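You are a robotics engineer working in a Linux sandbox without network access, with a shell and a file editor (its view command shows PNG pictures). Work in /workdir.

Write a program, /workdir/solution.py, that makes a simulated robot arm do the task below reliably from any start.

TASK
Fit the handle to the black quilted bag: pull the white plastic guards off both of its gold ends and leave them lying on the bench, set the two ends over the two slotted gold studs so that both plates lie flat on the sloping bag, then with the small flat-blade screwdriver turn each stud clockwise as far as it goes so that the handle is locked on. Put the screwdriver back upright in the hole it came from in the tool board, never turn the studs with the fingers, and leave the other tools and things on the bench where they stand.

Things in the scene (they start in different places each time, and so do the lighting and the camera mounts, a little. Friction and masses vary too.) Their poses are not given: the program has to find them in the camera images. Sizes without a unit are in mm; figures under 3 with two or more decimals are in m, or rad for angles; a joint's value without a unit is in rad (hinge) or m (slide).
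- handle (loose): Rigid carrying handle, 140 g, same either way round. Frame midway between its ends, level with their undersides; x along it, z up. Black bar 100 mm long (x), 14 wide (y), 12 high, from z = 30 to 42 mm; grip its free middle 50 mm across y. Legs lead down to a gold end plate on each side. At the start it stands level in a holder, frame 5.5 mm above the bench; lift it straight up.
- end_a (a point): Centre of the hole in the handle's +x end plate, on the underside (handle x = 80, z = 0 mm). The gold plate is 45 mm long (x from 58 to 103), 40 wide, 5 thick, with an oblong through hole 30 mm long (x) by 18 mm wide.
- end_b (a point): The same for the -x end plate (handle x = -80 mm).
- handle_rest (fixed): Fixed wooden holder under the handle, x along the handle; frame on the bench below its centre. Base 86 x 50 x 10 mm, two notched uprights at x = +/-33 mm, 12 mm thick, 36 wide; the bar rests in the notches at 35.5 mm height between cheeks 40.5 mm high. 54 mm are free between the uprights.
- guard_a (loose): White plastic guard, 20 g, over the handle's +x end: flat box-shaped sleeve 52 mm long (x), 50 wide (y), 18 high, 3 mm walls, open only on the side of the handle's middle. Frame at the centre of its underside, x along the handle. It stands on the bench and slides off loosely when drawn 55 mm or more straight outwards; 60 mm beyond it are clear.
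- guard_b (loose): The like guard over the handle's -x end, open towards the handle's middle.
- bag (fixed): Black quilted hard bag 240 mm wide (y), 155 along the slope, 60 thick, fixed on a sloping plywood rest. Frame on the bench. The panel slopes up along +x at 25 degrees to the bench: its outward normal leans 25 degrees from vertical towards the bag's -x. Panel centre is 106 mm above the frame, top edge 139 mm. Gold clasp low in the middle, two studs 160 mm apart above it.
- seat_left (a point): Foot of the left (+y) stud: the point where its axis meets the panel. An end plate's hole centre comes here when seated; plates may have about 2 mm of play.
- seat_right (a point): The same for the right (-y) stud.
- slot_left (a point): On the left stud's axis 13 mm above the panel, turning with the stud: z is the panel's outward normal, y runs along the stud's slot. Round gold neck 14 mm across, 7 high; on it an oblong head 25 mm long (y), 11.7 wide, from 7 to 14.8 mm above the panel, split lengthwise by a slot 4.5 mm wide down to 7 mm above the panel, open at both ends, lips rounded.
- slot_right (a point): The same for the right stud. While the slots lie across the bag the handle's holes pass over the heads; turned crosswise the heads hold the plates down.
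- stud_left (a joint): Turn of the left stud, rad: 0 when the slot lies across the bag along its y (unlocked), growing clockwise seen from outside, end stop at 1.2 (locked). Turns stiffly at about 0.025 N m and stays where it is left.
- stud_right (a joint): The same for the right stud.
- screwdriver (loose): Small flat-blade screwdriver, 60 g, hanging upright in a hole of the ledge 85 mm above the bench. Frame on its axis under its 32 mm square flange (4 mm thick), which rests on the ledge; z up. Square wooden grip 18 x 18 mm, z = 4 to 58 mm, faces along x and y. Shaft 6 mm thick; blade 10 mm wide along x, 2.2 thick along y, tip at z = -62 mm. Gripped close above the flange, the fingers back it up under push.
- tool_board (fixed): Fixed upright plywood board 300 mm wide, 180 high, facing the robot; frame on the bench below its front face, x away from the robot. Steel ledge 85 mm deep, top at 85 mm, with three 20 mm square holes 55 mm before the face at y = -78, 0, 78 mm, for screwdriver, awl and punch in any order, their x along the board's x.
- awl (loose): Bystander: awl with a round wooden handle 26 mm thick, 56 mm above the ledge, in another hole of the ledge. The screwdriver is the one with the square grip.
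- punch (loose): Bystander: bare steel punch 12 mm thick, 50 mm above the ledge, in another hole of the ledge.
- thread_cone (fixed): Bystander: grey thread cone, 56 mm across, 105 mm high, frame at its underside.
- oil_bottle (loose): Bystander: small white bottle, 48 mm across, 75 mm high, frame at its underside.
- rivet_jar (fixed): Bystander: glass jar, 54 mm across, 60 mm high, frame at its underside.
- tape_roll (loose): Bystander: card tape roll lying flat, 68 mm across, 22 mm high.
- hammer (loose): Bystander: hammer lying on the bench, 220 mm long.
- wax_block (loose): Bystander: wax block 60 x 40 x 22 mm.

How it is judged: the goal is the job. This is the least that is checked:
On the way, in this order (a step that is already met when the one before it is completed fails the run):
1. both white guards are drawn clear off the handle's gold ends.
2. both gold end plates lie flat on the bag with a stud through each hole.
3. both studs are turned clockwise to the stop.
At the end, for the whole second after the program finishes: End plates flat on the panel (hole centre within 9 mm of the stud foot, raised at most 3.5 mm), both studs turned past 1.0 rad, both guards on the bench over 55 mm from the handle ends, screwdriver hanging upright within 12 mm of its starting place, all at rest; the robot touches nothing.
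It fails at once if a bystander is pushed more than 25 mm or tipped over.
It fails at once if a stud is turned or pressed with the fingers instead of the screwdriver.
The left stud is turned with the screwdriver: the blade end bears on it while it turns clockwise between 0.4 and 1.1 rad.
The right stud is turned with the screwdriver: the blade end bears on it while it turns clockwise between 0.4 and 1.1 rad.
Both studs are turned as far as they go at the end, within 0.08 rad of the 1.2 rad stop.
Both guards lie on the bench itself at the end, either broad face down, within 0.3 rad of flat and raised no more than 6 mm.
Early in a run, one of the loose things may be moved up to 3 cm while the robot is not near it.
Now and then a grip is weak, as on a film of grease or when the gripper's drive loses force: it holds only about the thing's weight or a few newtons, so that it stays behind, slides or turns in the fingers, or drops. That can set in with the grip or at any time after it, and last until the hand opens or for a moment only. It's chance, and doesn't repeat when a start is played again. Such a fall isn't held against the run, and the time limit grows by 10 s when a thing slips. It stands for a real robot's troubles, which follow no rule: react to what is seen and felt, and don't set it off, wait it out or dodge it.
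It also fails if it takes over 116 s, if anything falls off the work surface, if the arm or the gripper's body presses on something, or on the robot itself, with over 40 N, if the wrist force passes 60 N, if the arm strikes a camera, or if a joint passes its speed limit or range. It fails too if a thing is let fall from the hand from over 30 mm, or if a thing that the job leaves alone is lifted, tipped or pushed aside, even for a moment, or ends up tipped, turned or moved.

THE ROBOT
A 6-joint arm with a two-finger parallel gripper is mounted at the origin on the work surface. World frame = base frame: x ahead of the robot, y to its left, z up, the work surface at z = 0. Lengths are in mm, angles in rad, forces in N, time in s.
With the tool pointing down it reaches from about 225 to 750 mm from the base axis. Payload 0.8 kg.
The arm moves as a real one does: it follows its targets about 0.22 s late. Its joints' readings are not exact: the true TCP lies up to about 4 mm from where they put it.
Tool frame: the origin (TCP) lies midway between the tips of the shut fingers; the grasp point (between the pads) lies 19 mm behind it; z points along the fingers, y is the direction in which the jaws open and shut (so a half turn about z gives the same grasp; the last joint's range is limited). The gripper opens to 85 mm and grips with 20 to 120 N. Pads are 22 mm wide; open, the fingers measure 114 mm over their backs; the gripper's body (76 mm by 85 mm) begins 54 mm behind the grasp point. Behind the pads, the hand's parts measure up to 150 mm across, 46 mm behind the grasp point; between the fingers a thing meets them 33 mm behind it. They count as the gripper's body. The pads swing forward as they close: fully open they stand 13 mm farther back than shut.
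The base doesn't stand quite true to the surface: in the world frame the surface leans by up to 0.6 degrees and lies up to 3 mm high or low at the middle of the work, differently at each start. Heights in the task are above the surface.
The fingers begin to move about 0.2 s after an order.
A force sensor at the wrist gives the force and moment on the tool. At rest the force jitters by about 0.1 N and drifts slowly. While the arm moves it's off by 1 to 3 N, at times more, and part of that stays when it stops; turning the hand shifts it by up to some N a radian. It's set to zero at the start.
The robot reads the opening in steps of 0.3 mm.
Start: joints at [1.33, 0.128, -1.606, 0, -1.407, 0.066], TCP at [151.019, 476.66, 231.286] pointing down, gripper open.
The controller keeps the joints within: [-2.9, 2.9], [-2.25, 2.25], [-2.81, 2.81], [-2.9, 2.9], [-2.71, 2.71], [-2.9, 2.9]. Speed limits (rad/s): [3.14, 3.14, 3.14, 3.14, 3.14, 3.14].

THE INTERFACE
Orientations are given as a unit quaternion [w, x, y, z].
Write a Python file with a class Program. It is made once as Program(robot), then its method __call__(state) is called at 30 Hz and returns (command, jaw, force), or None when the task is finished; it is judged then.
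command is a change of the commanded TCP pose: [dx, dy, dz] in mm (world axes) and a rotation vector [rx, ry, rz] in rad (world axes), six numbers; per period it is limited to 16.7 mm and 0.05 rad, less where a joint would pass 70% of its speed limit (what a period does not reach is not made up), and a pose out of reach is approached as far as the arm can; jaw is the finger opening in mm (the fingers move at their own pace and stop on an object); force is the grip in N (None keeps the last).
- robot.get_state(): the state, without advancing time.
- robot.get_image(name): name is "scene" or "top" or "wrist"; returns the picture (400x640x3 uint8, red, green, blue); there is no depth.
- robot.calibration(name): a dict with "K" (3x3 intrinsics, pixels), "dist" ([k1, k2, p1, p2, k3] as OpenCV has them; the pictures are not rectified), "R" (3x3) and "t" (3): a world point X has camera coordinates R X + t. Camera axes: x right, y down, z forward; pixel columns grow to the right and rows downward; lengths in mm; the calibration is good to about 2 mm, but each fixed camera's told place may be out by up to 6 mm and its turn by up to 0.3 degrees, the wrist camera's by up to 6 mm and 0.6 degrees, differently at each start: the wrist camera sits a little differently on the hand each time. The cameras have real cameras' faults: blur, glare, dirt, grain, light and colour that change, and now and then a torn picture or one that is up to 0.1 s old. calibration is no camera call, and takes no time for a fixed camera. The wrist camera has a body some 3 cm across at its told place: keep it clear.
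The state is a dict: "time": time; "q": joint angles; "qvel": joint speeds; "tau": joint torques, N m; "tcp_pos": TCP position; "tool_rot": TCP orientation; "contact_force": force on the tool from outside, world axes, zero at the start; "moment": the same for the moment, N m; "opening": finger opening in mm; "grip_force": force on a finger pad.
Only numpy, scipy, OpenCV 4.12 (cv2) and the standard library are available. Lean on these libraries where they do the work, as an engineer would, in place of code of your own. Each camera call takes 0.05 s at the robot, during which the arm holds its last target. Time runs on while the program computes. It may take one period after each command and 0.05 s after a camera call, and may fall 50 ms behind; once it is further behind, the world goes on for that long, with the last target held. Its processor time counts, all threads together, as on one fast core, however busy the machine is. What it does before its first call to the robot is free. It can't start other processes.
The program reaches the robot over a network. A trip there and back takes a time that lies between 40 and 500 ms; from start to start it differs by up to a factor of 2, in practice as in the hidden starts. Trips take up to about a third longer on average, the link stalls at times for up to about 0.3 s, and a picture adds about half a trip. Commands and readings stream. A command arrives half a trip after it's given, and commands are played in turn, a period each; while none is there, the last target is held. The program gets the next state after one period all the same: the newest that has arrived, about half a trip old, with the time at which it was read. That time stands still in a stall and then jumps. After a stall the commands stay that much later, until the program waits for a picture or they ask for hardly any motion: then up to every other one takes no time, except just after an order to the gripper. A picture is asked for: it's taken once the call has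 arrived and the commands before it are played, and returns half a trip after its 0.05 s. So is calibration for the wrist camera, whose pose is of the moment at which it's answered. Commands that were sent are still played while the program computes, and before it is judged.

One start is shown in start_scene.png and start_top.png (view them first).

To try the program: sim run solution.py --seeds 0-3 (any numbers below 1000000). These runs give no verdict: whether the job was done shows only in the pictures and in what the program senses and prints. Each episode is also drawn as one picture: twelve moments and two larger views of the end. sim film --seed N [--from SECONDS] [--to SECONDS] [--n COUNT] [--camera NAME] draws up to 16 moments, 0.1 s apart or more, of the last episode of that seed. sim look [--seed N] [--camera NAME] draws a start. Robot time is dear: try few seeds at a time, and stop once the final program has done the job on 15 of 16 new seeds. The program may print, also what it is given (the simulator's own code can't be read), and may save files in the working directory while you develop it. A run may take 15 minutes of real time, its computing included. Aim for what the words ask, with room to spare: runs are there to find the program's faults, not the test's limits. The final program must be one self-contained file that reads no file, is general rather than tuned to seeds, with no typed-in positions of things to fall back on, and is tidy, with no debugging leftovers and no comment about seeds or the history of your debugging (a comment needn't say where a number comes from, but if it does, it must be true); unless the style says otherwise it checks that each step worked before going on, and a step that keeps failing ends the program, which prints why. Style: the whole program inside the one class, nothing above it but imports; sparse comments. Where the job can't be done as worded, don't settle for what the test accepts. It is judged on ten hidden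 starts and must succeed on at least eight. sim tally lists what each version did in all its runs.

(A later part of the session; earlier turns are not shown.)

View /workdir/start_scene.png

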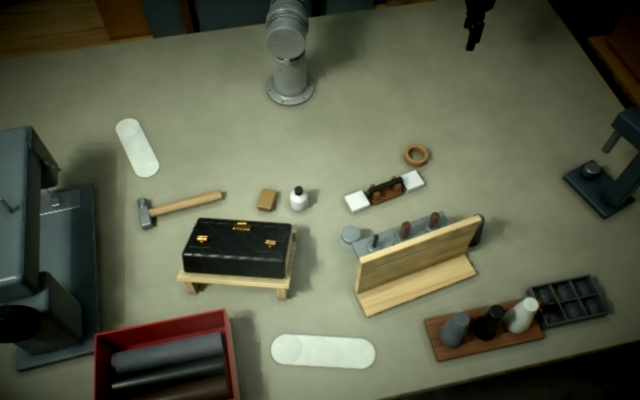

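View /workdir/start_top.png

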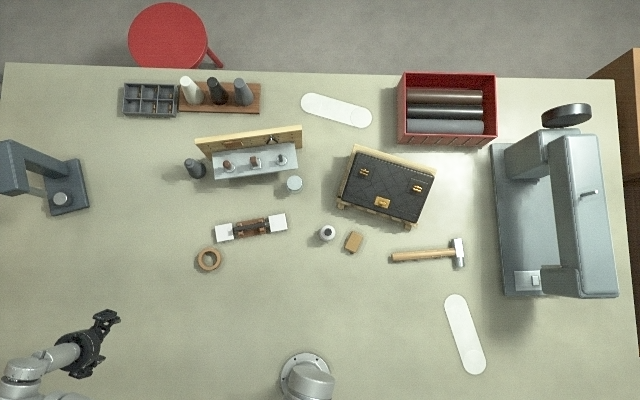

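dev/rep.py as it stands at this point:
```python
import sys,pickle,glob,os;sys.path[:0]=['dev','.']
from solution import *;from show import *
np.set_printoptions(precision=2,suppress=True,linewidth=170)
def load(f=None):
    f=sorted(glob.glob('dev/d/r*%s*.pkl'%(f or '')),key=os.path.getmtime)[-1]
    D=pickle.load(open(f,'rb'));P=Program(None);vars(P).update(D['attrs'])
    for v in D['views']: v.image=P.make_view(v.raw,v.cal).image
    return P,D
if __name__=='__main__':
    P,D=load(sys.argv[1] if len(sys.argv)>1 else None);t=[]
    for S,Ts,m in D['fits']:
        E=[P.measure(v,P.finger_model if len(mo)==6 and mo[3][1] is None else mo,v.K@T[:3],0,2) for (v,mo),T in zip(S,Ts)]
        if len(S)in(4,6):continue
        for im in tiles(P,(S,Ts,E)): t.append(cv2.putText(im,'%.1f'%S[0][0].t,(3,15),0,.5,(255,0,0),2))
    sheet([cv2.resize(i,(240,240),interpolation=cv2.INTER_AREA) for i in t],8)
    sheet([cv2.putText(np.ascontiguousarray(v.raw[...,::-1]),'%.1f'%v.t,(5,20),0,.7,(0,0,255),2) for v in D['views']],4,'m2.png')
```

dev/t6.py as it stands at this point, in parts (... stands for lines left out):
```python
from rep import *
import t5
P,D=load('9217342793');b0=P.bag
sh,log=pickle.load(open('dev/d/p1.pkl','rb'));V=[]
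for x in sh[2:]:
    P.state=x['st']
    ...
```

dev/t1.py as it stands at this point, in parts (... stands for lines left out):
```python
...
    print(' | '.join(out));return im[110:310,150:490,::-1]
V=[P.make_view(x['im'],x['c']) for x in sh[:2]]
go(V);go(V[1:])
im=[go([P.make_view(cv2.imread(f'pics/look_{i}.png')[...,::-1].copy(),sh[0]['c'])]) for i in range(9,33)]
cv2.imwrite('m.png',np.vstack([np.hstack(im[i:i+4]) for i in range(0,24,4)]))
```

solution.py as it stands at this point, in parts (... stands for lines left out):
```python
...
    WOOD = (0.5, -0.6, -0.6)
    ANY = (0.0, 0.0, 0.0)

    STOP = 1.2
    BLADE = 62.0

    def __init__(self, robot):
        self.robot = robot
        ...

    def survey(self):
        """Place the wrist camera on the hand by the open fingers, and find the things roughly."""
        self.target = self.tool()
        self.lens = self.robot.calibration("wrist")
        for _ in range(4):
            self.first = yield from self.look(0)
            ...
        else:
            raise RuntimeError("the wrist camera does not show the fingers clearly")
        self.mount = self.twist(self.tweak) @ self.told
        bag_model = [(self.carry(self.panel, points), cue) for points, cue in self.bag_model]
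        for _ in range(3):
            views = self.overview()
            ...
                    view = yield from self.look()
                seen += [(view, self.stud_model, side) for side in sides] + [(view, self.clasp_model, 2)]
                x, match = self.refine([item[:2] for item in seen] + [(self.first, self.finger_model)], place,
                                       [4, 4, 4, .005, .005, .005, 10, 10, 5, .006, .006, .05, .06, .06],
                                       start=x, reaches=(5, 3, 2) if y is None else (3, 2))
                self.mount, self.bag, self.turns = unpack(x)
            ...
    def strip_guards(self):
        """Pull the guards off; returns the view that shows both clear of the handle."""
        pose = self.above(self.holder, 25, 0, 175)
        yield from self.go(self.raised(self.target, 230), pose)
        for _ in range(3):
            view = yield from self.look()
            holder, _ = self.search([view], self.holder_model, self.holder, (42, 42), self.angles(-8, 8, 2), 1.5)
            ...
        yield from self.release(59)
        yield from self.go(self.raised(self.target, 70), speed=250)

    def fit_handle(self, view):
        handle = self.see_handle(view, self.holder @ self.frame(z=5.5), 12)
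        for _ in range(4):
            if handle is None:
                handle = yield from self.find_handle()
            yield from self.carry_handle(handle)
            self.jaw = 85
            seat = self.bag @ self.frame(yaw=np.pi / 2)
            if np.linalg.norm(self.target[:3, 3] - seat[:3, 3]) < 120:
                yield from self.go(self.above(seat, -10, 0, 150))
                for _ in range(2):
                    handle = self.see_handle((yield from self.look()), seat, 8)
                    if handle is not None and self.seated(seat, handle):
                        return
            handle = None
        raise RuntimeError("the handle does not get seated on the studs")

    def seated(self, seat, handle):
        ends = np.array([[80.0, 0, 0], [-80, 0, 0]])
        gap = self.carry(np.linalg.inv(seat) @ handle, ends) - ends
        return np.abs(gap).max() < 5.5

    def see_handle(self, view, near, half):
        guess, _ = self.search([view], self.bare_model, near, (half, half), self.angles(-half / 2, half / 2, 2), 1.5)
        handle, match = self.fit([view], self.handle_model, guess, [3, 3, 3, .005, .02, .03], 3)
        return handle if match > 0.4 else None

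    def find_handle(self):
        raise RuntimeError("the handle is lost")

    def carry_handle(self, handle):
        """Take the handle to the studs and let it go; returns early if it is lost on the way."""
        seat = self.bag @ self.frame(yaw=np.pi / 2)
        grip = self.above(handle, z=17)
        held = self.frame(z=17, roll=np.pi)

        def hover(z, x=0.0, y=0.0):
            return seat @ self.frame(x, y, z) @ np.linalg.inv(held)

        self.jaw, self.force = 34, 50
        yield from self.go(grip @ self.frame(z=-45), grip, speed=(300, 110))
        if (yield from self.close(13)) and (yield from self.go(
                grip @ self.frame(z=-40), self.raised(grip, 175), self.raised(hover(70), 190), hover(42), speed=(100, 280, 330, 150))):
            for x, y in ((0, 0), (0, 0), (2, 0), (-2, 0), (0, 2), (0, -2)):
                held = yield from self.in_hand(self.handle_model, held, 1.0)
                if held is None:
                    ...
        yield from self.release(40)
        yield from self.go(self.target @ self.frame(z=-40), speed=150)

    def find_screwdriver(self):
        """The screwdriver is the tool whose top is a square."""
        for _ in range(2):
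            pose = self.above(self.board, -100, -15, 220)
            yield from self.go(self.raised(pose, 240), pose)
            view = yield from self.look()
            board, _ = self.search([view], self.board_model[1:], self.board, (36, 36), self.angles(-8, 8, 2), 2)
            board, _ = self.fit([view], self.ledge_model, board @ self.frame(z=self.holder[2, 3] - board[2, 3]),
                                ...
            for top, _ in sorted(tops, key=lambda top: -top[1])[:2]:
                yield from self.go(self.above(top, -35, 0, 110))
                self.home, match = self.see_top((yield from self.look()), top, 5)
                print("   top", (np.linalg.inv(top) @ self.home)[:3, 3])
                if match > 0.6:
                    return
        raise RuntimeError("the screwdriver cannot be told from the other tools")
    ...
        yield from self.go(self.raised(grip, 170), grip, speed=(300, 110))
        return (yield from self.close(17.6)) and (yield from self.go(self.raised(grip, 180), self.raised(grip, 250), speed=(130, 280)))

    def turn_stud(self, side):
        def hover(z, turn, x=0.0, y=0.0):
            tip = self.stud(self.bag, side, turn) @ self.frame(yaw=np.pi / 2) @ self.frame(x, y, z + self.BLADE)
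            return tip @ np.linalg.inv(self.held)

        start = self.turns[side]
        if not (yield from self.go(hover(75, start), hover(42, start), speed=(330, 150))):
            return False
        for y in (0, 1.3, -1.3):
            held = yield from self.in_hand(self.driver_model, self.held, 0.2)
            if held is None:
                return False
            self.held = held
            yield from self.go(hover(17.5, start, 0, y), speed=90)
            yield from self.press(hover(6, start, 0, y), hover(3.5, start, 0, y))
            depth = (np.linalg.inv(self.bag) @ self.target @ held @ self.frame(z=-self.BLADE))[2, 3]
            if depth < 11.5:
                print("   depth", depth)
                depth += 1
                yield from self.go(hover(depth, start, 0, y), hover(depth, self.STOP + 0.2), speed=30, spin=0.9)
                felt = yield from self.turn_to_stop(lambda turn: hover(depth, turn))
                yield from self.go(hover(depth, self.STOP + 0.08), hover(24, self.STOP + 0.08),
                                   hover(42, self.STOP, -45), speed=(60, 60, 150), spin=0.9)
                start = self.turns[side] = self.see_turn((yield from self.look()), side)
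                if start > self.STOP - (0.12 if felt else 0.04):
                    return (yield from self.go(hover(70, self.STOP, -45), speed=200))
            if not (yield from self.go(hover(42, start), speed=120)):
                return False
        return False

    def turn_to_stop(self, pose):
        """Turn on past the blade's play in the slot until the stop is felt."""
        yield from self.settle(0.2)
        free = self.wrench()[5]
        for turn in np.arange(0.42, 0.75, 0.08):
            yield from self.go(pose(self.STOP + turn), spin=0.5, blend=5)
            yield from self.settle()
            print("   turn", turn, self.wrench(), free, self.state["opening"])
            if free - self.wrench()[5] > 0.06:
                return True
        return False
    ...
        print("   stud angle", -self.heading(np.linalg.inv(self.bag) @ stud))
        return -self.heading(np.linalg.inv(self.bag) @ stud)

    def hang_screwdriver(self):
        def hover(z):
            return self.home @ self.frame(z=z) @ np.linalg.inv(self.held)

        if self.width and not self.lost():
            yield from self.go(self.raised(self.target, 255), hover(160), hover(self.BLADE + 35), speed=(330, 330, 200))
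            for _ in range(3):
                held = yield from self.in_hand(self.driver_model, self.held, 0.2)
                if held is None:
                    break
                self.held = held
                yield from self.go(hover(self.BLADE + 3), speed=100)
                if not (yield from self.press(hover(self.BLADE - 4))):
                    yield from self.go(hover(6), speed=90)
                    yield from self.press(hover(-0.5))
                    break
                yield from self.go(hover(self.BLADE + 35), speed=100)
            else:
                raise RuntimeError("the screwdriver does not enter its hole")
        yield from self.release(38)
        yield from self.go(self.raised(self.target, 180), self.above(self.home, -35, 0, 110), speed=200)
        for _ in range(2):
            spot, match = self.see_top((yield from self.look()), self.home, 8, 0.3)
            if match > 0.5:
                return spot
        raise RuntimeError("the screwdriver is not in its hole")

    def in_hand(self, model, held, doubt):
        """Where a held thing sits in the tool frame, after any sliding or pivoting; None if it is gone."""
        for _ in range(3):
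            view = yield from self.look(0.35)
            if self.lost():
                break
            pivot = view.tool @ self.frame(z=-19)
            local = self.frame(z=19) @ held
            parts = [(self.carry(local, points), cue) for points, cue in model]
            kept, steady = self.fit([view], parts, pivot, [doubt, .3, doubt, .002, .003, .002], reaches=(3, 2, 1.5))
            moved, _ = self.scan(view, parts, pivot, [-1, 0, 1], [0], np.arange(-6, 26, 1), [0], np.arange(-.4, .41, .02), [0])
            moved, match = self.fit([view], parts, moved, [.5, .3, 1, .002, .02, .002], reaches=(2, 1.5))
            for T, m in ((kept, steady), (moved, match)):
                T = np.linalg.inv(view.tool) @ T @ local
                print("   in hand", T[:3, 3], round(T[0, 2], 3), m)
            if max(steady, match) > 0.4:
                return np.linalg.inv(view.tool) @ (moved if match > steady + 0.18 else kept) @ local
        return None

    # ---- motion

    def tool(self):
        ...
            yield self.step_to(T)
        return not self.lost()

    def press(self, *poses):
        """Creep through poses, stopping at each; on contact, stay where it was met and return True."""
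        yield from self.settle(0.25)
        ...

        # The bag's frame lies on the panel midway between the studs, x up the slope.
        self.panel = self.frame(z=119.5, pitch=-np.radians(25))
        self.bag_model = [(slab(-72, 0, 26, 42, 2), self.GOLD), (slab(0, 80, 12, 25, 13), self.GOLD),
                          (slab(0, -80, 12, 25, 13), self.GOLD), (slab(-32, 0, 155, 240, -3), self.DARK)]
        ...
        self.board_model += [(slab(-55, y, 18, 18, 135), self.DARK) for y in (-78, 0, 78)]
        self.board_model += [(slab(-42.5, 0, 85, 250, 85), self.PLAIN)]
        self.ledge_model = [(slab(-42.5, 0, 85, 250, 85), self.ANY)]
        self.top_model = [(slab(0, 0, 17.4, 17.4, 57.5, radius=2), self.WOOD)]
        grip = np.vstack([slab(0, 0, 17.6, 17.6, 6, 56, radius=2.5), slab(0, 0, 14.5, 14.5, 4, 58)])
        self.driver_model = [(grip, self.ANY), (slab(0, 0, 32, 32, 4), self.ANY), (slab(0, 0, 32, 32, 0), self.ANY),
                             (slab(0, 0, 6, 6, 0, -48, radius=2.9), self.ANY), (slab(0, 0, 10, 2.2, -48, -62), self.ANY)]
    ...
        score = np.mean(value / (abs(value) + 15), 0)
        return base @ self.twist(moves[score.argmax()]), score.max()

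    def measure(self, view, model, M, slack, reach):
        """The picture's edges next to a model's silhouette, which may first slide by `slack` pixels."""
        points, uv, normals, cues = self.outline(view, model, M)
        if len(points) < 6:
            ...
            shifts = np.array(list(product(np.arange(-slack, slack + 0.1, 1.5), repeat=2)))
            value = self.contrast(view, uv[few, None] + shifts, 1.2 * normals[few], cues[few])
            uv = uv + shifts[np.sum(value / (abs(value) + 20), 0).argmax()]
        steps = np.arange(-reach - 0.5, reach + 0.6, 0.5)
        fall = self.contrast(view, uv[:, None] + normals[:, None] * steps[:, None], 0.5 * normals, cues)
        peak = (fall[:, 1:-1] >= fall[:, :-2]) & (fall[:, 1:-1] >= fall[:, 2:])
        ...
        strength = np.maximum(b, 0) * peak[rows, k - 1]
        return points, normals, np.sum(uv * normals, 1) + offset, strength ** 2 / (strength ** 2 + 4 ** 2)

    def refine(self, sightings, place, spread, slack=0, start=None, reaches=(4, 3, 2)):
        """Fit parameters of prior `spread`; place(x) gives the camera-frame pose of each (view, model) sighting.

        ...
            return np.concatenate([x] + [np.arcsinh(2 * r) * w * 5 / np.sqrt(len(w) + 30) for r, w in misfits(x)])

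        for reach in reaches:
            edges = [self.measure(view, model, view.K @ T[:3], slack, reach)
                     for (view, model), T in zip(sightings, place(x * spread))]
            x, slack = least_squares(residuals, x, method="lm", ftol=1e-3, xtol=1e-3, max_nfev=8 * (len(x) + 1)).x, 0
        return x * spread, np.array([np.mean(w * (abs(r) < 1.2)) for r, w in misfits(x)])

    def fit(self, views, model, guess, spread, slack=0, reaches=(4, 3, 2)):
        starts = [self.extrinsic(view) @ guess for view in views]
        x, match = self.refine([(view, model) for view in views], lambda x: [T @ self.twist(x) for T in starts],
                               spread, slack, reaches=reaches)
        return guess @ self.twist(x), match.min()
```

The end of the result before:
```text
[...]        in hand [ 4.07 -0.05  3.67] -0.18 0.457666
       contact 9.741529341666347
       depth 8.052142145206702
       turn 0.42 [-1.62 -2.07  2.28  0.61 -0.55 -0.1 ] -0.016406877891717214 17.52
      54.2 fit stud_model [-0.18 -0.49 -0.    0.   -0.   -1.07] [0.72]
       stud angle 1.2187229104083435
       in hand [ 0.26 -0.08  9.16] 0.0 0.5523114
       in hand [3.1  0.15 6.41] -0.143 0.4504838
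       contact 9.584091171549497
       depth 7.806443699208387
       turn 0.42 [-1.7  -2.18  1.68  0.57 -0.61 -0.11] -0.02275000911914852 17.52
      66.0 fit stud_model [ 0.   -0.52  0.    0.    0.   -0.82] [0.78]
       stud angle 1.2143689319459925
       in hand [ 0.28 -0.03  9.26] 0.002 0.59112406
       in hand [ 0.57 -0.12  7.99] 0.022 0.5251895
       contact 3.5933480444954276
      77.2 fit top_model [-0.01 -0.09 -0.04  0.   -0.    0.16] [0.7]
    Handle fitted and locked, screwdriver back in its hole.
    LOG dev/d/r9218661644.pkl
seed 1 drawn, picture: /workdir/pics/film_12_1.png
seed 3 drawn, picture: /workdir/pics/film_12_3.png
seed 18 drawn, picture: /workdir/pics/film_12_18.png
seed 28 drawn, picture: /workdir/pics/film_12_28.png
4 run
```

```bash
cd /workdir; cat > dev/t10.py <<'E'
from rep import *
t=[]
for f in ('661317','661315','661415','661644'):
    P,D=load(f)
    vs=[v for v in D['views'] if 16<v.opening<19]
    for v in (vs[0],vs[2],vs[4]):
        T=P.extrinsic(v)@v.tool@P.frame(z=9,roll=np.pi)
        v.image=255*(v.image.clip(0)/255)**.6
        t+=tiles(P,([(v,P.driver_model)],[T],[P.measure(v,P.driver_model,v.K@T[:3],0,2.5)]),480)
sheet(t,4)
P,D=load('661415');S,Ts,m=D['fits'][0]
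a=tiles(P,(S,Ts,[P.measure(S[0][0],P.finger_model,S[0][0].K@Ts[0][:3],0,3)]),1280)[0][350:950]
cv2.imwrite('m2.png',np.vstack([a,np.hstack([D['views'][i].raw[...,::-1] for i in (9,10)])]))
print([(v.t) for v in D['views']])
for st,T,j in D['log'][::4]:
    if 13<st['time']<27 and j<50: print('%.1f'%st['time'],st['opening'],round(st['grip_force'],1),st['contact_force'],st['tcp_pos'])
E
python3 dev/t10.py
```

View /workdir/m.png

View /workdir/m2.png

```text
[0.45, 0.7583, 1.0833, 1.0833, 1.0833, 5.45, 8.0583, 9.75, 12.5083, 22.5833, 27.9167, 33.2583, 39.9667, 42.3333, 43.7417, 49.1, 57.8917, 60.4083, 69.325, 72.55, 80.3083]
13.8 58.984 0.0 [-0.1  -0.35 -0.01] [471.85 270.64  16.7 ]
13.9 58.984 0.0 [ 0.21 -0.1  -0.16] [471.7  270.53  10.06]
14.0 58.984 0.0 [-0.06 -0.32  0.13] [471.74 270.58   8.28]
14.2 49.348 25.5 [-2.66 -2.22  6.04] [472.01 270.73   7.91]
14.3 49.348 27.6 [-0.16 -0.86  6.14] [472.16 270.86   7.92]
14.7 49.931999999999995 0.7 [ 0.21 -0.19  0.04] [471.48 270.43   6.77]
14.8 49.931999999999995 0.7 [ 0.13 -0.1   0.02] [471.47 270.43   6.76]
14.9 49.931999999999995 0.7 [ 0.19 -0.41 -0.1 ] [471.36 270.6    6.7 ]
15.1 49.931999999999995 0.4 [ 0.15 -0.94  0.08] [470.9  273.18   6.2 ]
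15.2 49.348 29.9 [-1.58 -5.4  10.29] [471.08 281.45   6.79]
15.3 49.348 28.5 [ 0.28 -0.3  -0.61] [471.01 291.6    7.08]
15.4 49.348 28.5 [-0.05 -0.17  0.28] [470.49 304.01   7.12]
18.0 58.984 0.0 [ 0.14 -0.64 -0.45] [475.4  145.36  17.63]
18.1 58.984 0.0 [ 0.16 -0.35  0.35] [475.23 145.03   9.95]
18.2 58.984 0.0 [-0.16 -0.4   0.28] [475.46 144.97   8.25]
18.4 51.976 0.0 [ 0.86 -0.39 -0.11] [475.61 144.9    7.42]
18.5 49.348 26.9 [-1.16 -0.3   7.57] [475.98 145.01   7.63]
18.9 49.348 26.9 [-1.23 -0.23  7.59] [475.98 145.02   7.63]
19.0 49.348 26.9 [-1.24 -0.17  7.59] [475.98 144.99   7.62]
19.1 49.348 26.9 [-1.23 -0.2   7.61] [475.99 145.03   7.63]
19.3 49.348 26.8 [-0.37  1.46  6.18] [476.21 144.44   7.63]
19.4 49.348 26.8 [0.01 1.23 6.2 ] [476.72 138.6    7.65]
19.5 49.348 26.7 [0.48 0.65 4.78] [476.95 127.91   7.61]
19.7 49.348 26.7 [-0.24  0.76  5.09] [477.2  116.28   7.59]
23.9 58.984 0.0 [ 0.12 -0.44  0.01] [469.65 319.06  19.06]
24.0 58.984 0.0 [ 0.14 -0.54 -0.29] [469.78 319.25  11.46]
24.1 58.984 0.0 [-0.05 -0.39  0.06] [469.93 319.44   8.48]
24.3 56.647999999999996 0.0 [ 0.11 -0.32 -0.24] [469.99 319.51   7.8 ]
24.4 49.348 27.4 [-0.32 -0.52  5.81] [470.3  319.72   7.87]
24.7 49.348 27.4 [-0.24 -0.54  5.76] [470.28 319.73   7.84]
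24.9 49.348 27.4 [-0.26 -0.6   5.73] [470.26 319.74   7.83]
25.0 49.348 27.4 [-0.17 -0.46  5.77] [470.27 319.74   7.84]
25.1 49.348 27.5 [ 0.03 -2.1   6.36] [470.26 319.98   7.83]
```

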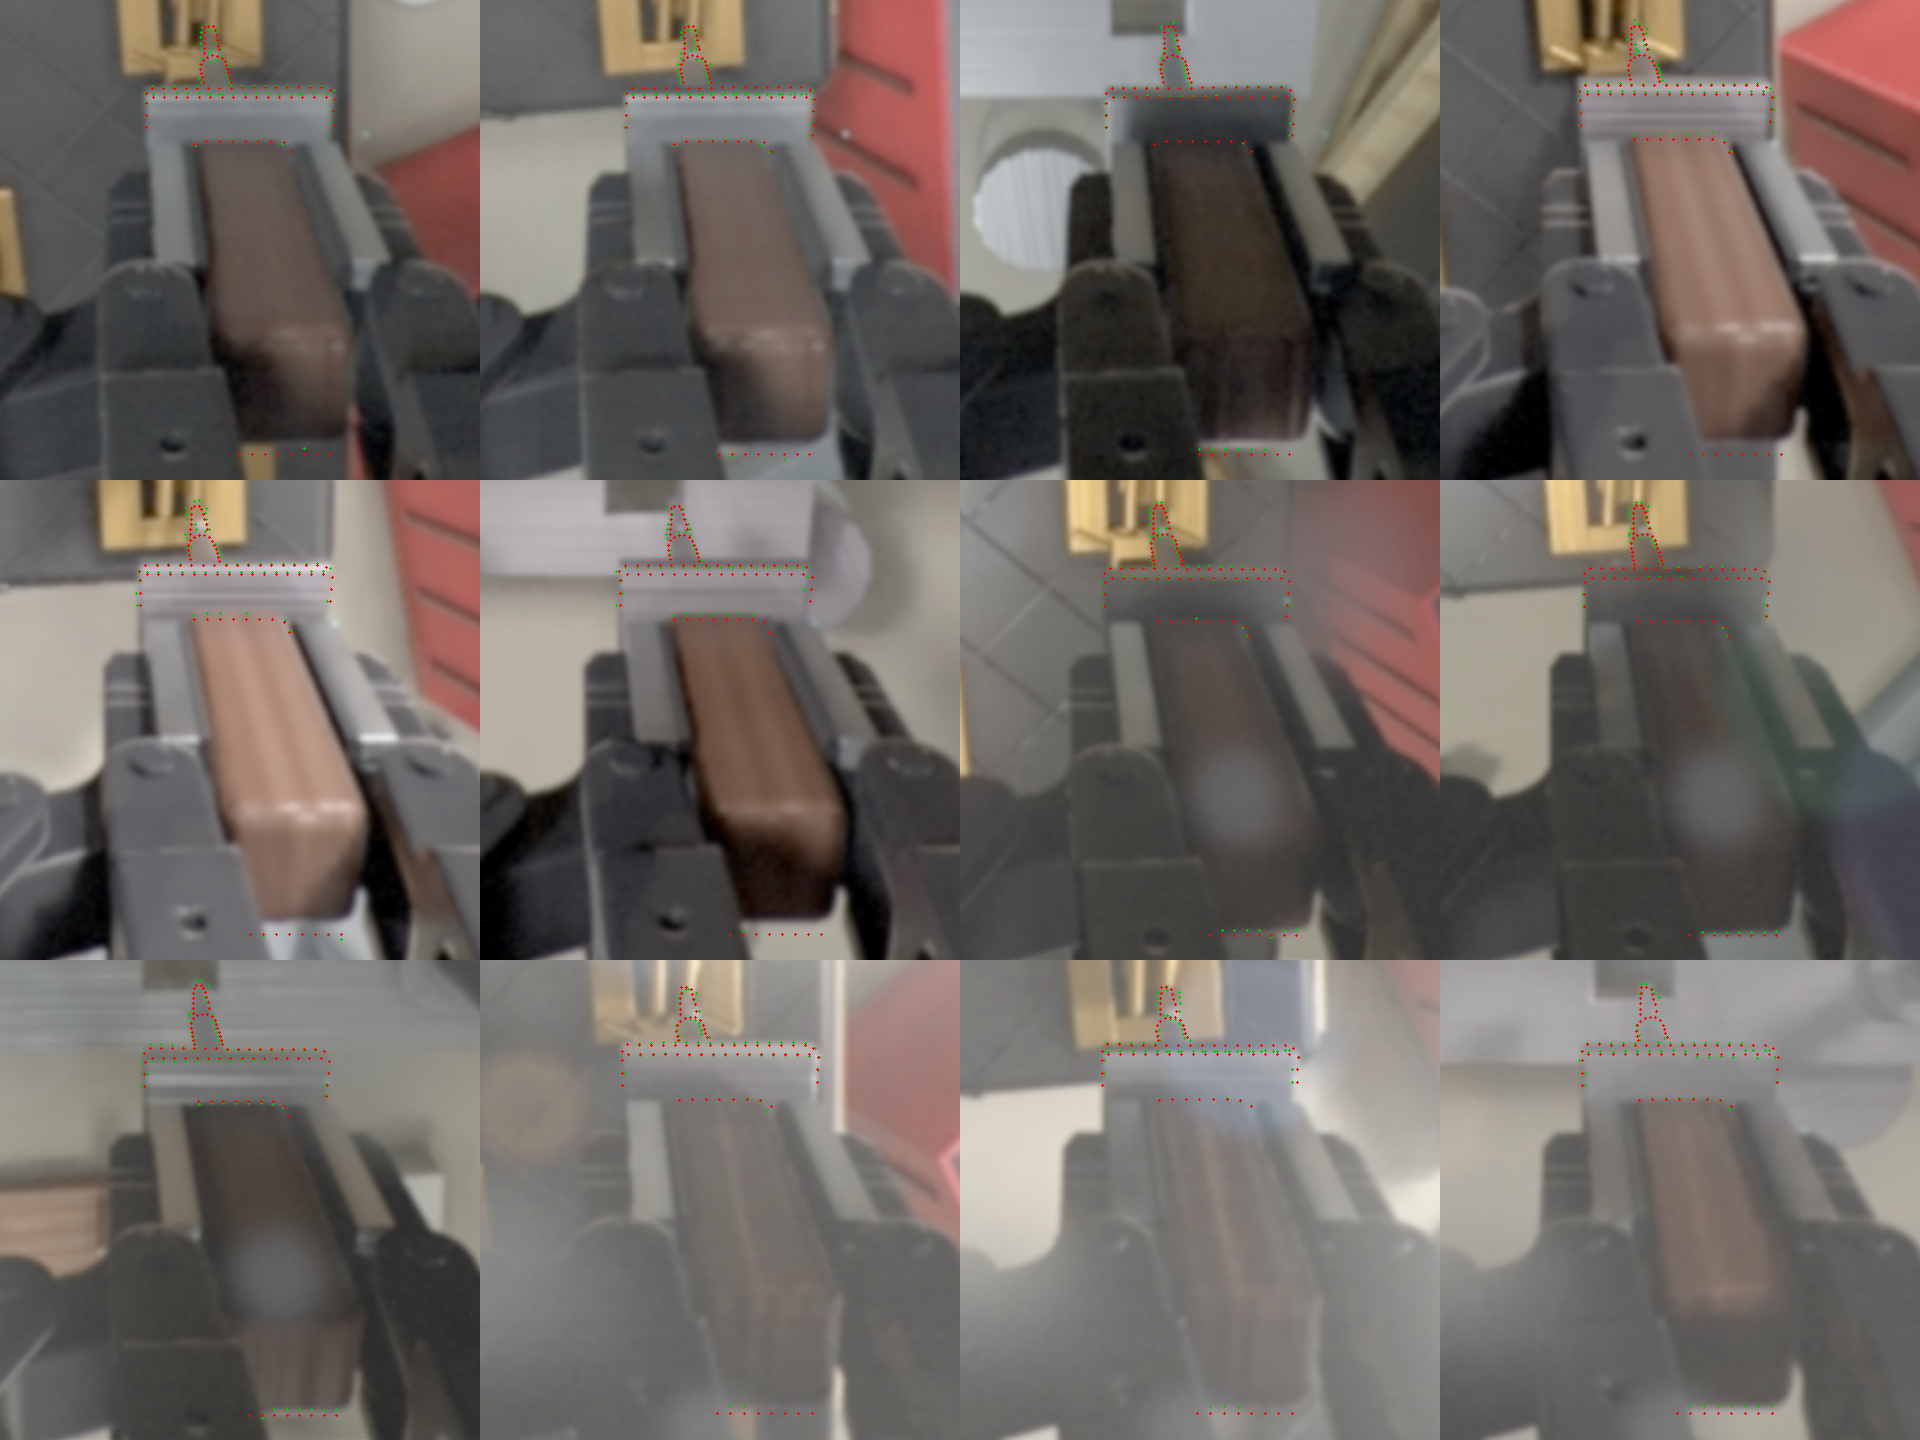

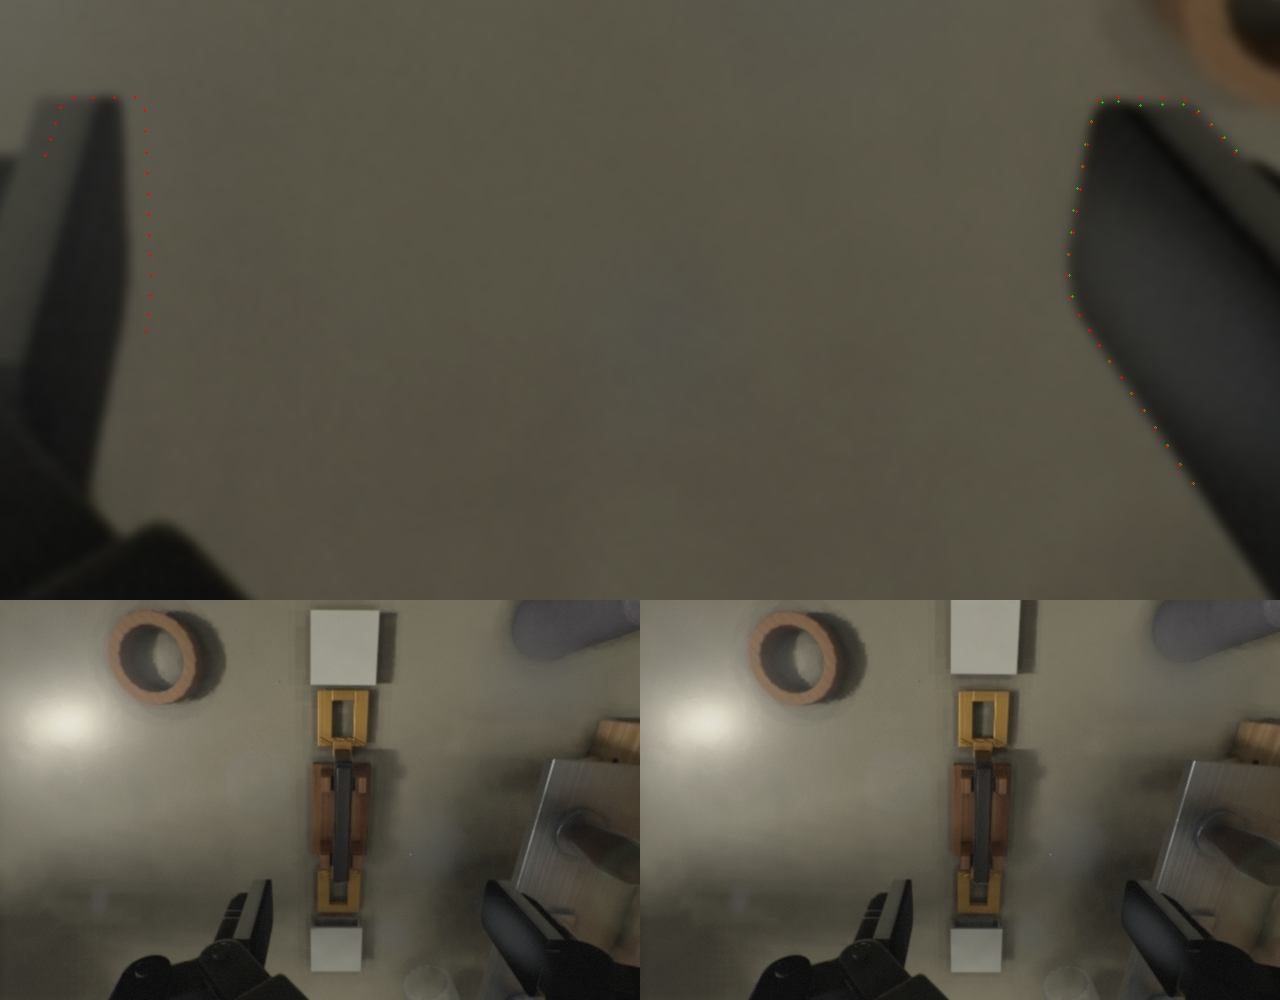

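```bash
cd /workdir; python3 - <<'E'
s=open('solution.py').read()
def rep(a,b,n=1):
    global s
    assert s.count(a)>=1,a
    s=s.replace(a,b)
def cut(a,b,new):
    global s
    i=s.index(a);j=s.index(b,i);s=s[:i]+new+s[j:]
cut("        self.target = self.tool()\n","        bag_model = ",'''        self.target = self.park = self.tool()
        self.lens = self.robot.calibration("wrist")
        for _ in range(4):
            view = self.first = yield from self.look(0)
            self.mount = self.told = np.linalg.inv(view.E @ view.tool)
            shifts = np.arange(-9, 9.1, 1)
            hand, _ = self.scan(view, self.finger_model, view.tool, shifts, shifts, shifts, [0], [0], [0])
            self.tweak, match = self.refine([(view, self.finger_model)], lambda x: [np.linalg.inv(self.twist(x) @ self.told)],
                                            self.MOUNT, start=np.r_[(np.linalg.inv(hand) @ view.tool)[:3, 3], 0, 0, 0])
            if match[0] > 0.55:
                break
        else:
            raise RuntimeError("the wrist camera does not show the fingers clearly")
        self.mount = self.twist(self.tweak) @ self.told
''')
rep("[4, 4, 4, .005, .005, .005, 10, 10, 5, .006, .006, .05, .06, .06]","self.MOUNT + (10, 10, 5, .006, .006, .05, .08, .08)")
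rep("    STOP = 1.2\n    BLADE = 62.0\n","    MOUNT = (4, 4, 4, .005, .005, .005)  # doubt in the wrist camera's told pose\n    STOP = 1.2\n    BLADE = 62.0\n")
cut("    def fit_handle","    def carry_handle",'''    def fit_handle(self, view):
        seat = self.bag @ self.frame(yaw=np.pi / 2)
        ends = np.array([[80.0, 0, 0], [-80, 0, 0]])
        handle = self.see_handle(view, self.holder @ self.frame(z=5.5), 12)
        for _ in range(4):
            if handle is None:
                handle = yield from self.find_handle()
            arrived = yield from self.carry_handle(handle, seat)
            self.jaw, handle = 85, None
            if arrived:
                yield from self.go(self.above(seat, -10, 0, 150))
                for _ in range(2):
                    handle = self.see_handle((yield from self.look()), seat, 15)
                    if handle is not None and abs(self.carry(np.linalg.inv(seat) @ handle, ends) - ends).max() < 5.5:
                        return
        raise RuntimeError("the handle does not get seated on the studs")

    def see_handle(self, view, near, half):
        guess, _ = self.search([view], self.bare_model, near, (half, half), self.angles(-half, half, 1.5), 1.5)
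        handle, match = self.fit([view], self.handle_model, guess, [3, 3, 4, .005, .03, .03], reaches=(6, 4, 3, 2))
        return handle if match > 0.45 else None

    def find_handle(self):
        """Look for a handle that has slipped: in its holder, else standing on the bench or on the bag."""
        self.jaw = 85
        spots = [self.holder @ self.frame(z=5.5)]
        for _ in range(2):
            for spot in spots:
                if not -1 < self.heading(spot) - np.arctan2(spot[1, 3], spot[0, 3]) < np.pi - 1:
                    spot = spot @ self.frame(yaw=np.pi)
                yield from self.travel(self.above(spot, 0, 0, 165), 230)
                handle = self.see_handle((yield from self.look()), spot, 21)
                if handle is not None:
                    return handle
            yield from self.travel(self.park, 230)
            yield from self.wait(0.3)
            views = self.overview()
            bench, score = self.search_bench(views, self.bare_model, 0, 180)
            found = [(self.frame(z=self.holder[2, 3]) @ bench, score),
                     self.search(views, self.bare_model, self.bag @ self.frame(-32), (80, 100), self.angles(0, 180, 4), 4, play=3)]
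            spots = [spot for spot, _ in sorted(found, key=lambda item: -item[1])]
        raise RuntimeError("the handle has fallen and is not found standing on its plates")

''')
cut("    def carry_handle","    def find_screwdriver",'''    def carry_handle(self, handle, seat):
        """Take the handle to the studs and let it go; False if it is lost on the way there."""
        grip, held = self.above(handle, z=17), self.frame(z=17, roll=np.pi)

        def hover(z, x=0.0, y=0.0):
            return seat @ self.frame(x, y, z) @ np.linalg.inv(held)

        self.jaw, self.force = 34, 50
        yield from self.go(grip @ self.frame(z=-50), grip, speed=(300, 110))
        arrived = yield from self.close(13)
        if arrived:
            arrived = yield from self.go(grip @ self.frame(z=-40), self.raised(grip, 185), self.raised(hover(75), 195), hover(45),
                                         speed=(100, 280, 330, 150))
        if arrived:
            for x, y in ((0, 0), (0, 0), (2, 0), (-2, 0), (0, 2), (0, -2)):
                held = yield from self.in_hand(self.handle_model, held, 1.0)
                if self.lost():
                    break
                yield from self.go(hover(18, x, y), speed=90)
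                yield from self.press(hover(-1, x, y), hover(-4, x, y))
                if self.lost() or (np.linalg.inv(seat) @ self.target @ held)[2, 3] < 7:
                    break
                yield from self.go(hover(45), speed=90)
            else:
                raise RuntimeError("the end plates do not pass over the studs")
        yield from self.release(40)
        yield from self.go(self.target @ self.frame(z=-40), speed=150)
        return arrived

''')
rep("""            pose = self.above(self.board, -100, -15, 220)
            yield from self.go(self.raised(pose, 240), pose)
""","""            yield from self.travel(self.above(self.board, -100, -15, 220), 230)
""")
rep("""                print("   top", (np.linalg.inv(top) @ self.home)[:3, 3])
                if match > 0.6:""","""                if match > 0.55:""")
rep("""        yield from self.go(self.raised(self.target, 230), pose)
        for _ in range(3):""","""        yield from self.travel(pose, 220)
        for _ in range(3):""")
cut("    def turn_stud","    def turn_to_stop",'''    def turn_stud(self, side):
        """Turn one stud to its stop; False if the screwdriver has to be gripped anew."""
        def hover(z, turn, x=0.0, y=0.0):
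            origin = self.stud(self.bag, side, turn) @ self.frame(yaw=np.pi / 2) @ self.frame(x, y, z + self.BLADE)
            return origin @ np.linalg.inv(self.held)

        start = self.turns[side]
        yield from self.go(hover(80, start), hover(55, start), speed=(330, 150))
        for y in (0, 1.5, -1.5):
            self.held = yield from self.in_hand(self.driver_model, self.held, 0.2)
            if self.lost() or self.state["grip_force"] < 10 or self.held[2, 3] > 25 or abs(self.held[0, 2]) > 0.12:
                return False
            yield from self.go(hover(17.5, start, 0, y), speed=110)
            yield from self.press(hover(6, start, 0, y), hover(3.5, start, 0, y))
            depth = (np.linalg.inv(self.bag) @ self.target @ self.held @ self.frame(z=-self.BLADE))[2, 3] + 1
            print("   depth", depth - 1)
            if depth < 12.3:
                break
            yield from self.go(hover(45, start), speed=120)
        else:
            return False
        yield from self.go(hover(depth, start, 0, y), hover(depth, self.STOP + 0.2), speed=30, spin=0.9)
        felt = yield from self.turn_to_stop(lambda turn: hover(depth, turn))
        slack = self.STOP + 0.08
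        yield from self.go(hover(depth, slack), hover(26, slack), hover(55, self.STOP, -45), speed=(60, 60, 150), spin=0.9)
        self.turns[side] = self.see_turn((yield from self.look()), side)
        yield from self.go(hover(80, self.STOP, -45), speed=200)
        return self.turns[side] > self.STOP - (0.07 if felt else 0.03)

''')
rep("np.arange(0.42, 0.75, 0.08)","(0.42, 0.52, 0.62)")
rep("free - self.wrench()[5] > 0.06","free - self.wrench()[5] > 0.05")
cut("    def hang_screwdriver","    def in_hand",'''    def hang_screwdriver(self):
        """Put the screwdriver back, or check that it has stayed there; returns where it hangs."""
        def hover(z):
            T = self.above(self.home)
            T[:3, 3] -= T[:3, :3] @ (self.held @ [0, 0, -z, 1])[:3]
            return T

        if self.width and not self.lost():
            yield from self.go(self.raised(self.target, 265), hover(170), hover(self.BLADE + 50), speed=(330, 330, 200))
            for _ in range(3):
                self.held = yield from self.in_hand(self.driver_model, self.held, 0.2)
                if self.lost():
                    break
                yield from self.go(hover(self.BLADE + 4), speed=120)
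                if not (yield from self.press(hover(self.BLADE - 4))):
                    yield from self.go(hover(6 + 16 * abs(self.held[0, 2])), speed=100)
                    yield from self.press(hover(-0.5))
                    break
                yield from self.go(hover(self.BLADE + 40), speed=100)
            else:
                raise RuntimeError("the screwdriver does not enter its hole")
        yield from self.release(38)
        yield from self.go(self.raised(self.target, 175), speed=200)
        yield from self.travel(self.above(self.home, -35, 0, 110), 240)
        for _ in range(2):
            spot, match = self.see_top((yield from self.look()), self.home, 8, 0.3)
            if match > 0.45:
                return spot
        raise RuntimeError("the screwdriver has fallen and is not in its hole")

''')
cut("    def in_hand","    # ---- motion",'''    def in_hand(self, model, held, doubt):
        """Where a held thing sits in the tool frame, allowing for sliding and pivoting between the pads."""
        view = yield from self.look(0.35)
        pivot, local = view.tool @ self.frame(z=-19), self.frame(z=19) @ held
        parts = [(self.carry(local, points), cue) for points, cue in model]
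        kept, steady = self.fit([view], parts, pivot, [doubt, .2, doubt, .002, .003, .002], reaches=(3, 2, 1.5))
        moved, _ = self.scan(view, parts, pivot, [-1, 0, 1], [0], np.arange(-8, 36, 1), [0], np.arange(-.4, .41, .02), [0])
        moved, match = self.fit([view], parts, moved, [.5, .2, 1, .002, .02, .002], reaches=(2, 1.5))
        for T, m in ((kept, steady), (moved, match)):
            T = np.linalg.inv(view.tool) @ T @ local
            print("   in hand", T[:3, 3], round(T[0, 2], 3), m)
        return np.linalg.inv(view.tool) @ (moved if match > steady + 0.18 else kept) @ local

''')
rep("    def press(",'''    def travel(self, pose, height):
        """Move to a pose, keeping the TCP at least at `height` on the way if it is far."""
        far = np.linalg.norm(pose[:2, 3] - self.target[:2, 3]) > 100
        yield from self.go(*([self.raised(self.target, height), self.raised(pose, height)] if far else []), pose)

    def press(''')
rep("slab(0, 0, 17.4, 17.4, 57.5, radius=2)","slab(0, 0, 17.6, 17.6, 56, radius=2.2)")
rep("slab(0, 0, 17.6, 17.6, 6, 56, radius=2.5), slab(0, 0, 14.5, 14.5, 4, 58)","slab(0, 0, 17.6, 17.6, 5.5, 54.7, radius=2.5), slab(0, 0, 11.6, 11.6, 58)")
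# the image-space slack is no longer used
cut("        if slack:\n","        steps = np.arange(-reach","")
rep("def measure(self, view, model, M, slack, reach)","def measure(self, view, model, M, reach)")
rep(", which may first slide by `slack` pixels.",", within `reach` pixels along its normals.")
rep("spread, slack=0, start=None","spread, start=None");rep("T[:3], slack, reach)","T[:3], reach)")
rep("x, slack = least_squares(residuals, x, method=\"lm\", ftol=1e-3, xtol=1e-3, max_nfev=8 * (len(x) + 1)).x, 0","x = least_squares(residuals, x, method=\"lm\", ftol=1e-3, xtol=1e-3, max_nfev=8 * (len(x) + 1)).x")
rep("spread, slack=0, reaches","spread, reaches");rep("spread, slack, reaches=reaches","spread, reaches=reaches")
open('solution.py','w').write(s)
E
sed -i 's/,0,2)/,2)/' dev/rep.py
cat > dev/t11.py <<'E'
from rep import *
import glob
for f in sorted(glob.glob('dev/d/r*.pkl')):
    P,D=load(f[7:-4]);v=D['views'][0];m=P.mount;P.mount=P.told
    sh=np.arange(-9,9.1,1);hand,_=P.scan(v,P.finger_model,v.tool,sh,sh,sh,[0],[0],[0])
    x,q=P.refine([(v,P.finger_model)],lambda x:[np.linalg.inv(P.twist(x)@P.told)],P.MOUNT,start=np.r_[(np.linalg.inv(hand)@v.tool)[:3,3],0,0,0])
    print(f,x[:3],q,(m@np.linalg.inv(P.told))[:3,3]);P.mount=m
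    for v in [v for v in D['views'] if 16<v.opening<19]:
        def look(t): return v;yield
        P.look=look
        try: next(P.in_hand(P.driver_model,P.frame(z=9,roll=np.pi),.2))
        except StopIteration: pass
E
python3 dev/t11.py | awk '/in hand/{n++; printf "%s%s",$0,(n%2?"  |":"\n");next}{print}'
cat > dev/t12.py <<'E'
from rep import *
P=Program(None);sh,log=pickle.load(open('dev/d/p1.pkl','rb'));r=[]
for i in range(9,73):
    V=[P.make_view(cv2.imread(f'pics/look_{i}.png')[...,::-1].copy(),sh[0]['c'])]
    H,s=P.search(V,P.holder_model,P.frame(460,200),(100,120),P.angles(70,112,2),2)
    T,s2=P.search(V,[(P.slab(0,0,22,22,72,radius=10.9),P.DARK)],P.frame(460,-70),(60,110),[0],2)
    J,s3=P.search(V,[(P.slab(0,0,52,52,60,radius=25.9),P.PLAIN)],P.frame(570,30),(50,60),[0],2)
    r.append([i-3,*(np.linalg.inv(H)@T)[:2,3],s2*100,*(np.linalg.inv(H)@J)[:2,3],s3*100])
r=np.array(r).round();print(r[np.argsort(-r[:,1])[:6]]);print(r[np.argsort(np.hypot(np.minimum(r[:,4]+141,0),np.minimum(r[:,5]+65,0)))[:8]])
E
python3 dev/t12.py
```

```text
dev/d/r9217342793.pkl [ 2.86 -1.74  2.76] [0.95] [ 3.22 -1.84  2.65]
   in hand [ 0.01 -0.11  9.02] 0.001 0.5536727  |   in hand [-0.   -0.21  5.02] 0.004 0.7906294
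   in hand [ 0.18 -0.04  9.07] -0.001 0.512576  |   in hand [ 0.13 -0.16  5.67] -0.013 0.64546394
   in hand [ 0.2  -0.09  9.08] -0.001 0.5045545  |   in hand [-0.19 -0.12  7.13] -0.038 0.65731984
   in hand [0.14 0.   9.03] -0.001 0.4811929  |   in hand [-0.17 -0.08  2.81] 0.047 0.71986604
   in hand [ 0.09 -0.08  9.03] -0.0 0.3770898  |   in hand [ 0.78 -0.01  3.51] 0.015 0.6818652
   in hand [ 0.09 -0.02  9.04] -0.0 0.47473824  |   in hand [-0.18 -0.1   7.18] -0.039 0.7643384
   in hand [ 0.09 -0.05  9.03] -0.001 0.5127928  |   in hand [-1.12 -0.13  6.18] 0.002 0.67888266
   in hand [ 0.01 -0.12  9.02] 0.001 0.5382237  |   in hand [-0.54 -0.25  6.75] -0.021 0.7723962
dev/d/r9217996116.pkl [ 4.47 -1.64 -0.34] [0.92] [ 4.91 -1.89 -0.57]
   in hand [-0.15 -0.03  8.87] -0.0 0.70312625  |   in hand [ 0.37 -0.    6.98] 0.022 0.6804296
   in hand [-0.38 -0.01  8.76] 0.001 0.6496409  |   in hand [ 0.28 -0.04  6.8 ] 0.018 0.6508527
   in hand [-0.36 -0.07  8.87] 0.001 0.793406  |   in hand [-0.99 -0.02  9.88] -0.005 0.7786508
   in hand [-0.44 -0.03  8.78] 0.001 0.75689936  |   in hand [-0.27 -0.05  8.05] 0.009 0.7243934
   in hand [-0.46 -0.16  8.83] 0.002 0.7101979  |   in hand [-0.55 -0.14  8.25] 0.014 0.8335017
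dev/d/r9218297142.pkl [ 4.34 -0.89  0.34] [0.8] [ 4.58 -1.11  0.15]
   in hand [ 0.02 -0.09  8.99] -0.0 0.5948128  |   in hand [ 0.32 -0.06  8.84] -0.039 0.62910455
   in hand [-0.05 -0.22  9.  ] 0.0 0.4882986  |   in hand [ 0.25 -0.3   7.78] -0.008 0.6113446
   in hand [ 0.06 -0.09  9.04] 0.001 0.54258716  |   in hand [ 0.41 -0.11  7.76] -0.002 0.5753887
   in hand [-0.05 -0.16  8.98] 0.0 0.5387183  |   in hand [ 0.46 -0.2   7.7 ] -0.011 0.6375833
   in hand [-0.14 -0.13  8.95] 0.001 0.59108126  |   in hand [-0.02 -0.21  9.2 ] -0.031 0.65812856
   in hand [-0.02 -0.18  9.  ] 0.0 0.54618627  |   in hand [ 0.54 -0.17  8.1 ] -0.021 0.59076196
   in hand [-0.28 -0.25  8.91] 0.001 0.5848556  |   in hand [ 0.05 -0.31  7.96] -0.007 0.6670252
dev/d/r9218297518.pkl [-0.7  -0.16  3.3 ] [0.78] [-0.76 -0.27  3.35]
dev/d/r9218297707.pkl [-1.27 -0.08 -3.47] [0.9] [-1.12 -0.22 -3.59]
   in hand [-0.22 -0.11  8.95] 0.001 0.52443486  |   in hand [-0.19 -0.05  7.29] 0.004 0.568816
   in hand [ 0.15 -0.26  9.01] -0.001 0.5201893  |   in hand [-1.77 -0.17  9.81] 0.014 0.8456106
   in hand [-0.27 -0.15  8.92] 0.001 0.44651192  |   in hand [-1.42 -0.22  9.62] 0.011 0.7676815
   in hand [ 0.24 -0.09  9.03] -0.002 0.55902827  |   in hand [-0.64 -0.14  7.17] 0.016 0.8416307
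   in hand [ 0.03 -0.3   8.98] -0.0 0.50329155  |   in hand [-1.65 -0.17  9.36] 0.016 0.8137603
dev/d/r9218297738.pkl [2.05 4.05 2.14] [0.94] [1.8  4.01 2.24]
   in hand [ 0.39 -0.1   9.19] -0.001 0.755655  |   in hand [ 0.36 -0.04  9.89] -0.01 0.72955924
   in hand [ 0.16 -0.06  9.08] -0.0 0.38642287  |   in hand [-0.36 -0.09  7.21] 0.047 0.50773954
   in hand [ 0.27 -0.15  9.12] -0.001 0.57277185  |   in hand [-0.87 -0.07  8.98] 0.024 0.67805266
   in hand [ 0.36 -0.14  9.09] -0.002 0.633916  |   in hand [ 1.04 -0.19  8.19] 0.002 0.6339898
   in hand [ 0.3  -0.14  9.24] 0.0 0.6347559  |   in hand [ 0.08 -0.08  9.87] -0.001 0.62595755
dev/d/r9218661315.pkl [-0.7  -0.16  3.3 ] [0.78] [-0.67 -0.33  3.48]
   in hand [0.24 0.12 9.13] -0.0 0.644229  |   in hand [ 0.22 -0.02 10.27] -0.016 0.63685393
   in hand [ 0.16 -0.08  9.11] -0.0 0.68179023  |   in hand [-0.38 -0.08 10.96] -0.023 0.75131035
   in hand [0.19 0.   9.13] -0.0 0.67291343  |   in hand [-0.34 -0.02 10.93] -0.02 0.7705364
   in hand [ 0.12 -0.11  9.12] 0.0 0.69025  |   in hand [-0.4  -0.05 10.92] -0.021 0.73717165
   in hand [ 0.01 -0.    9.11] 0.001 0.5027556  |   in hand [ 0.61 -0.18 11.57] -0.05 0.7274375
dev/d/r9218661317.pkl [2.05 4.05 2.14] [0.94] [2.04 3.95 2.28]
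   in hand [ 0.24 -0.14  9.12] -0.001 0.7366331  |   in hand [-0.28 -0.06 10.86] -0.019 0.72915566
   in hand [ 0.2  -0.15  9.03] -0.002 0.5309885  |   in hand [-1.61 -0.07  9.88] 0.015 0.54900277
   in hand [ 0.21 -0.22  9.07] -0.001 0.6364264  |   in hand [-1.51 -0.08  9.98] 0.014 0.70666885
   in hand [ 0.22 -0.16  9.03] -0.002 0.64646536  |   in hand [ 0.78 -0.21  8.06] 0.005 0.6430176
   in hand [ 0.12 -0.19  9.19] 0.001 0.66135573  |   in hand [ 0.38 -0.18  8.23] 0.019 0.67208636
dev/d/r9218661415.pkl [ 3.17 -0.88  4.82] [0.81] [ 3.24 -1.08  5.08]
   in hand [ 0.1  -0.12  8.99] -0.001 0.515728  |   in hand [-0.03 -0.16  9.99] -0.031 0.57822305
   in hand [-0.1  -0.11  8.86] -0.001 0.8386111  |   in hand [-0.38 -0.13  9.61] -0.015 0.8093217
   in hand [ 0.08 -0.11  9.04] -0.0 0.37722307  |   in hand [ 0.   -0.15  9.75] -0.036 0.4537975
   in hand [-0.08 -0.1   8.86] -0.001 0.7472089  |   in hand [-0.31 -0.13  9.72] -0.022 0.76920474
   in hand [-0.24 -0.06  8.82] -0.0 0.54529727  |   in hand [ 0.4  -0.06  7.08] 0.018 0.5646871
dev/d/r9218661644.pkl [-2.57  2.57 -1.61] [0.85] [-2.88  2.54 -1.47]
   in hand [0.   0.04 8.97] -0.0 0.6222935  |   in hand [ 4.08 -0.04  3.61] -0.181 0.44858533
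   in hand [-0.49  0.19  8.79] 0.001 0.7211916  |   in hand [-0.87  0.2   9.5 ] -0.006 0.7053509
   in hand [ 0.26 -0.07  9.08] -0.001 0.5188787  |   in hand [4.08 0.06 5.18] -0.173 0.41266
   in hand [0.19 0.08 8.97] -0.002 0.5310334  |   in hand [ 1.21 -0.07  7.4 ] -0.008 0.6743602
   in hand [0.11 0.   8.93] -0.002 0.48104975  |   in hand [ 0.93 -0.03  7.58] -0.004 0.5782855
[[  20. -216.   72.   88. -166.  -98.   46.]
 [  49. -218.   85.   89. -168.  -88.   37.]
 [  38. -220.   42.   88. -136. -105.   42.]
 [  35. -224.   44.   88. -169. -127.   49.]
 [  10. -231.   64.   91. -164. -101.   62.]
 [  28. -237.   40.   87. -170. -122.   26.]]
[[  16. -301.   90.   87. -138.  -91.   42.]
 [  46. -326.  108.   87. -164.  -88.   43.]
 [  49. -218.   85.   89. -168.  -88.   37.]
 [  64. -326.   73.   93. -137. -101.   46.]
 [  38. -220.   42.   88. -136. -105.   42.]
 [  20. -216.   72.   88. -166.  -98.   46.]
 [  10. -231.   64.   91. -164. -101.   62.]
 [  41. -353.   82.   91. -160. -110.   26.]]
```

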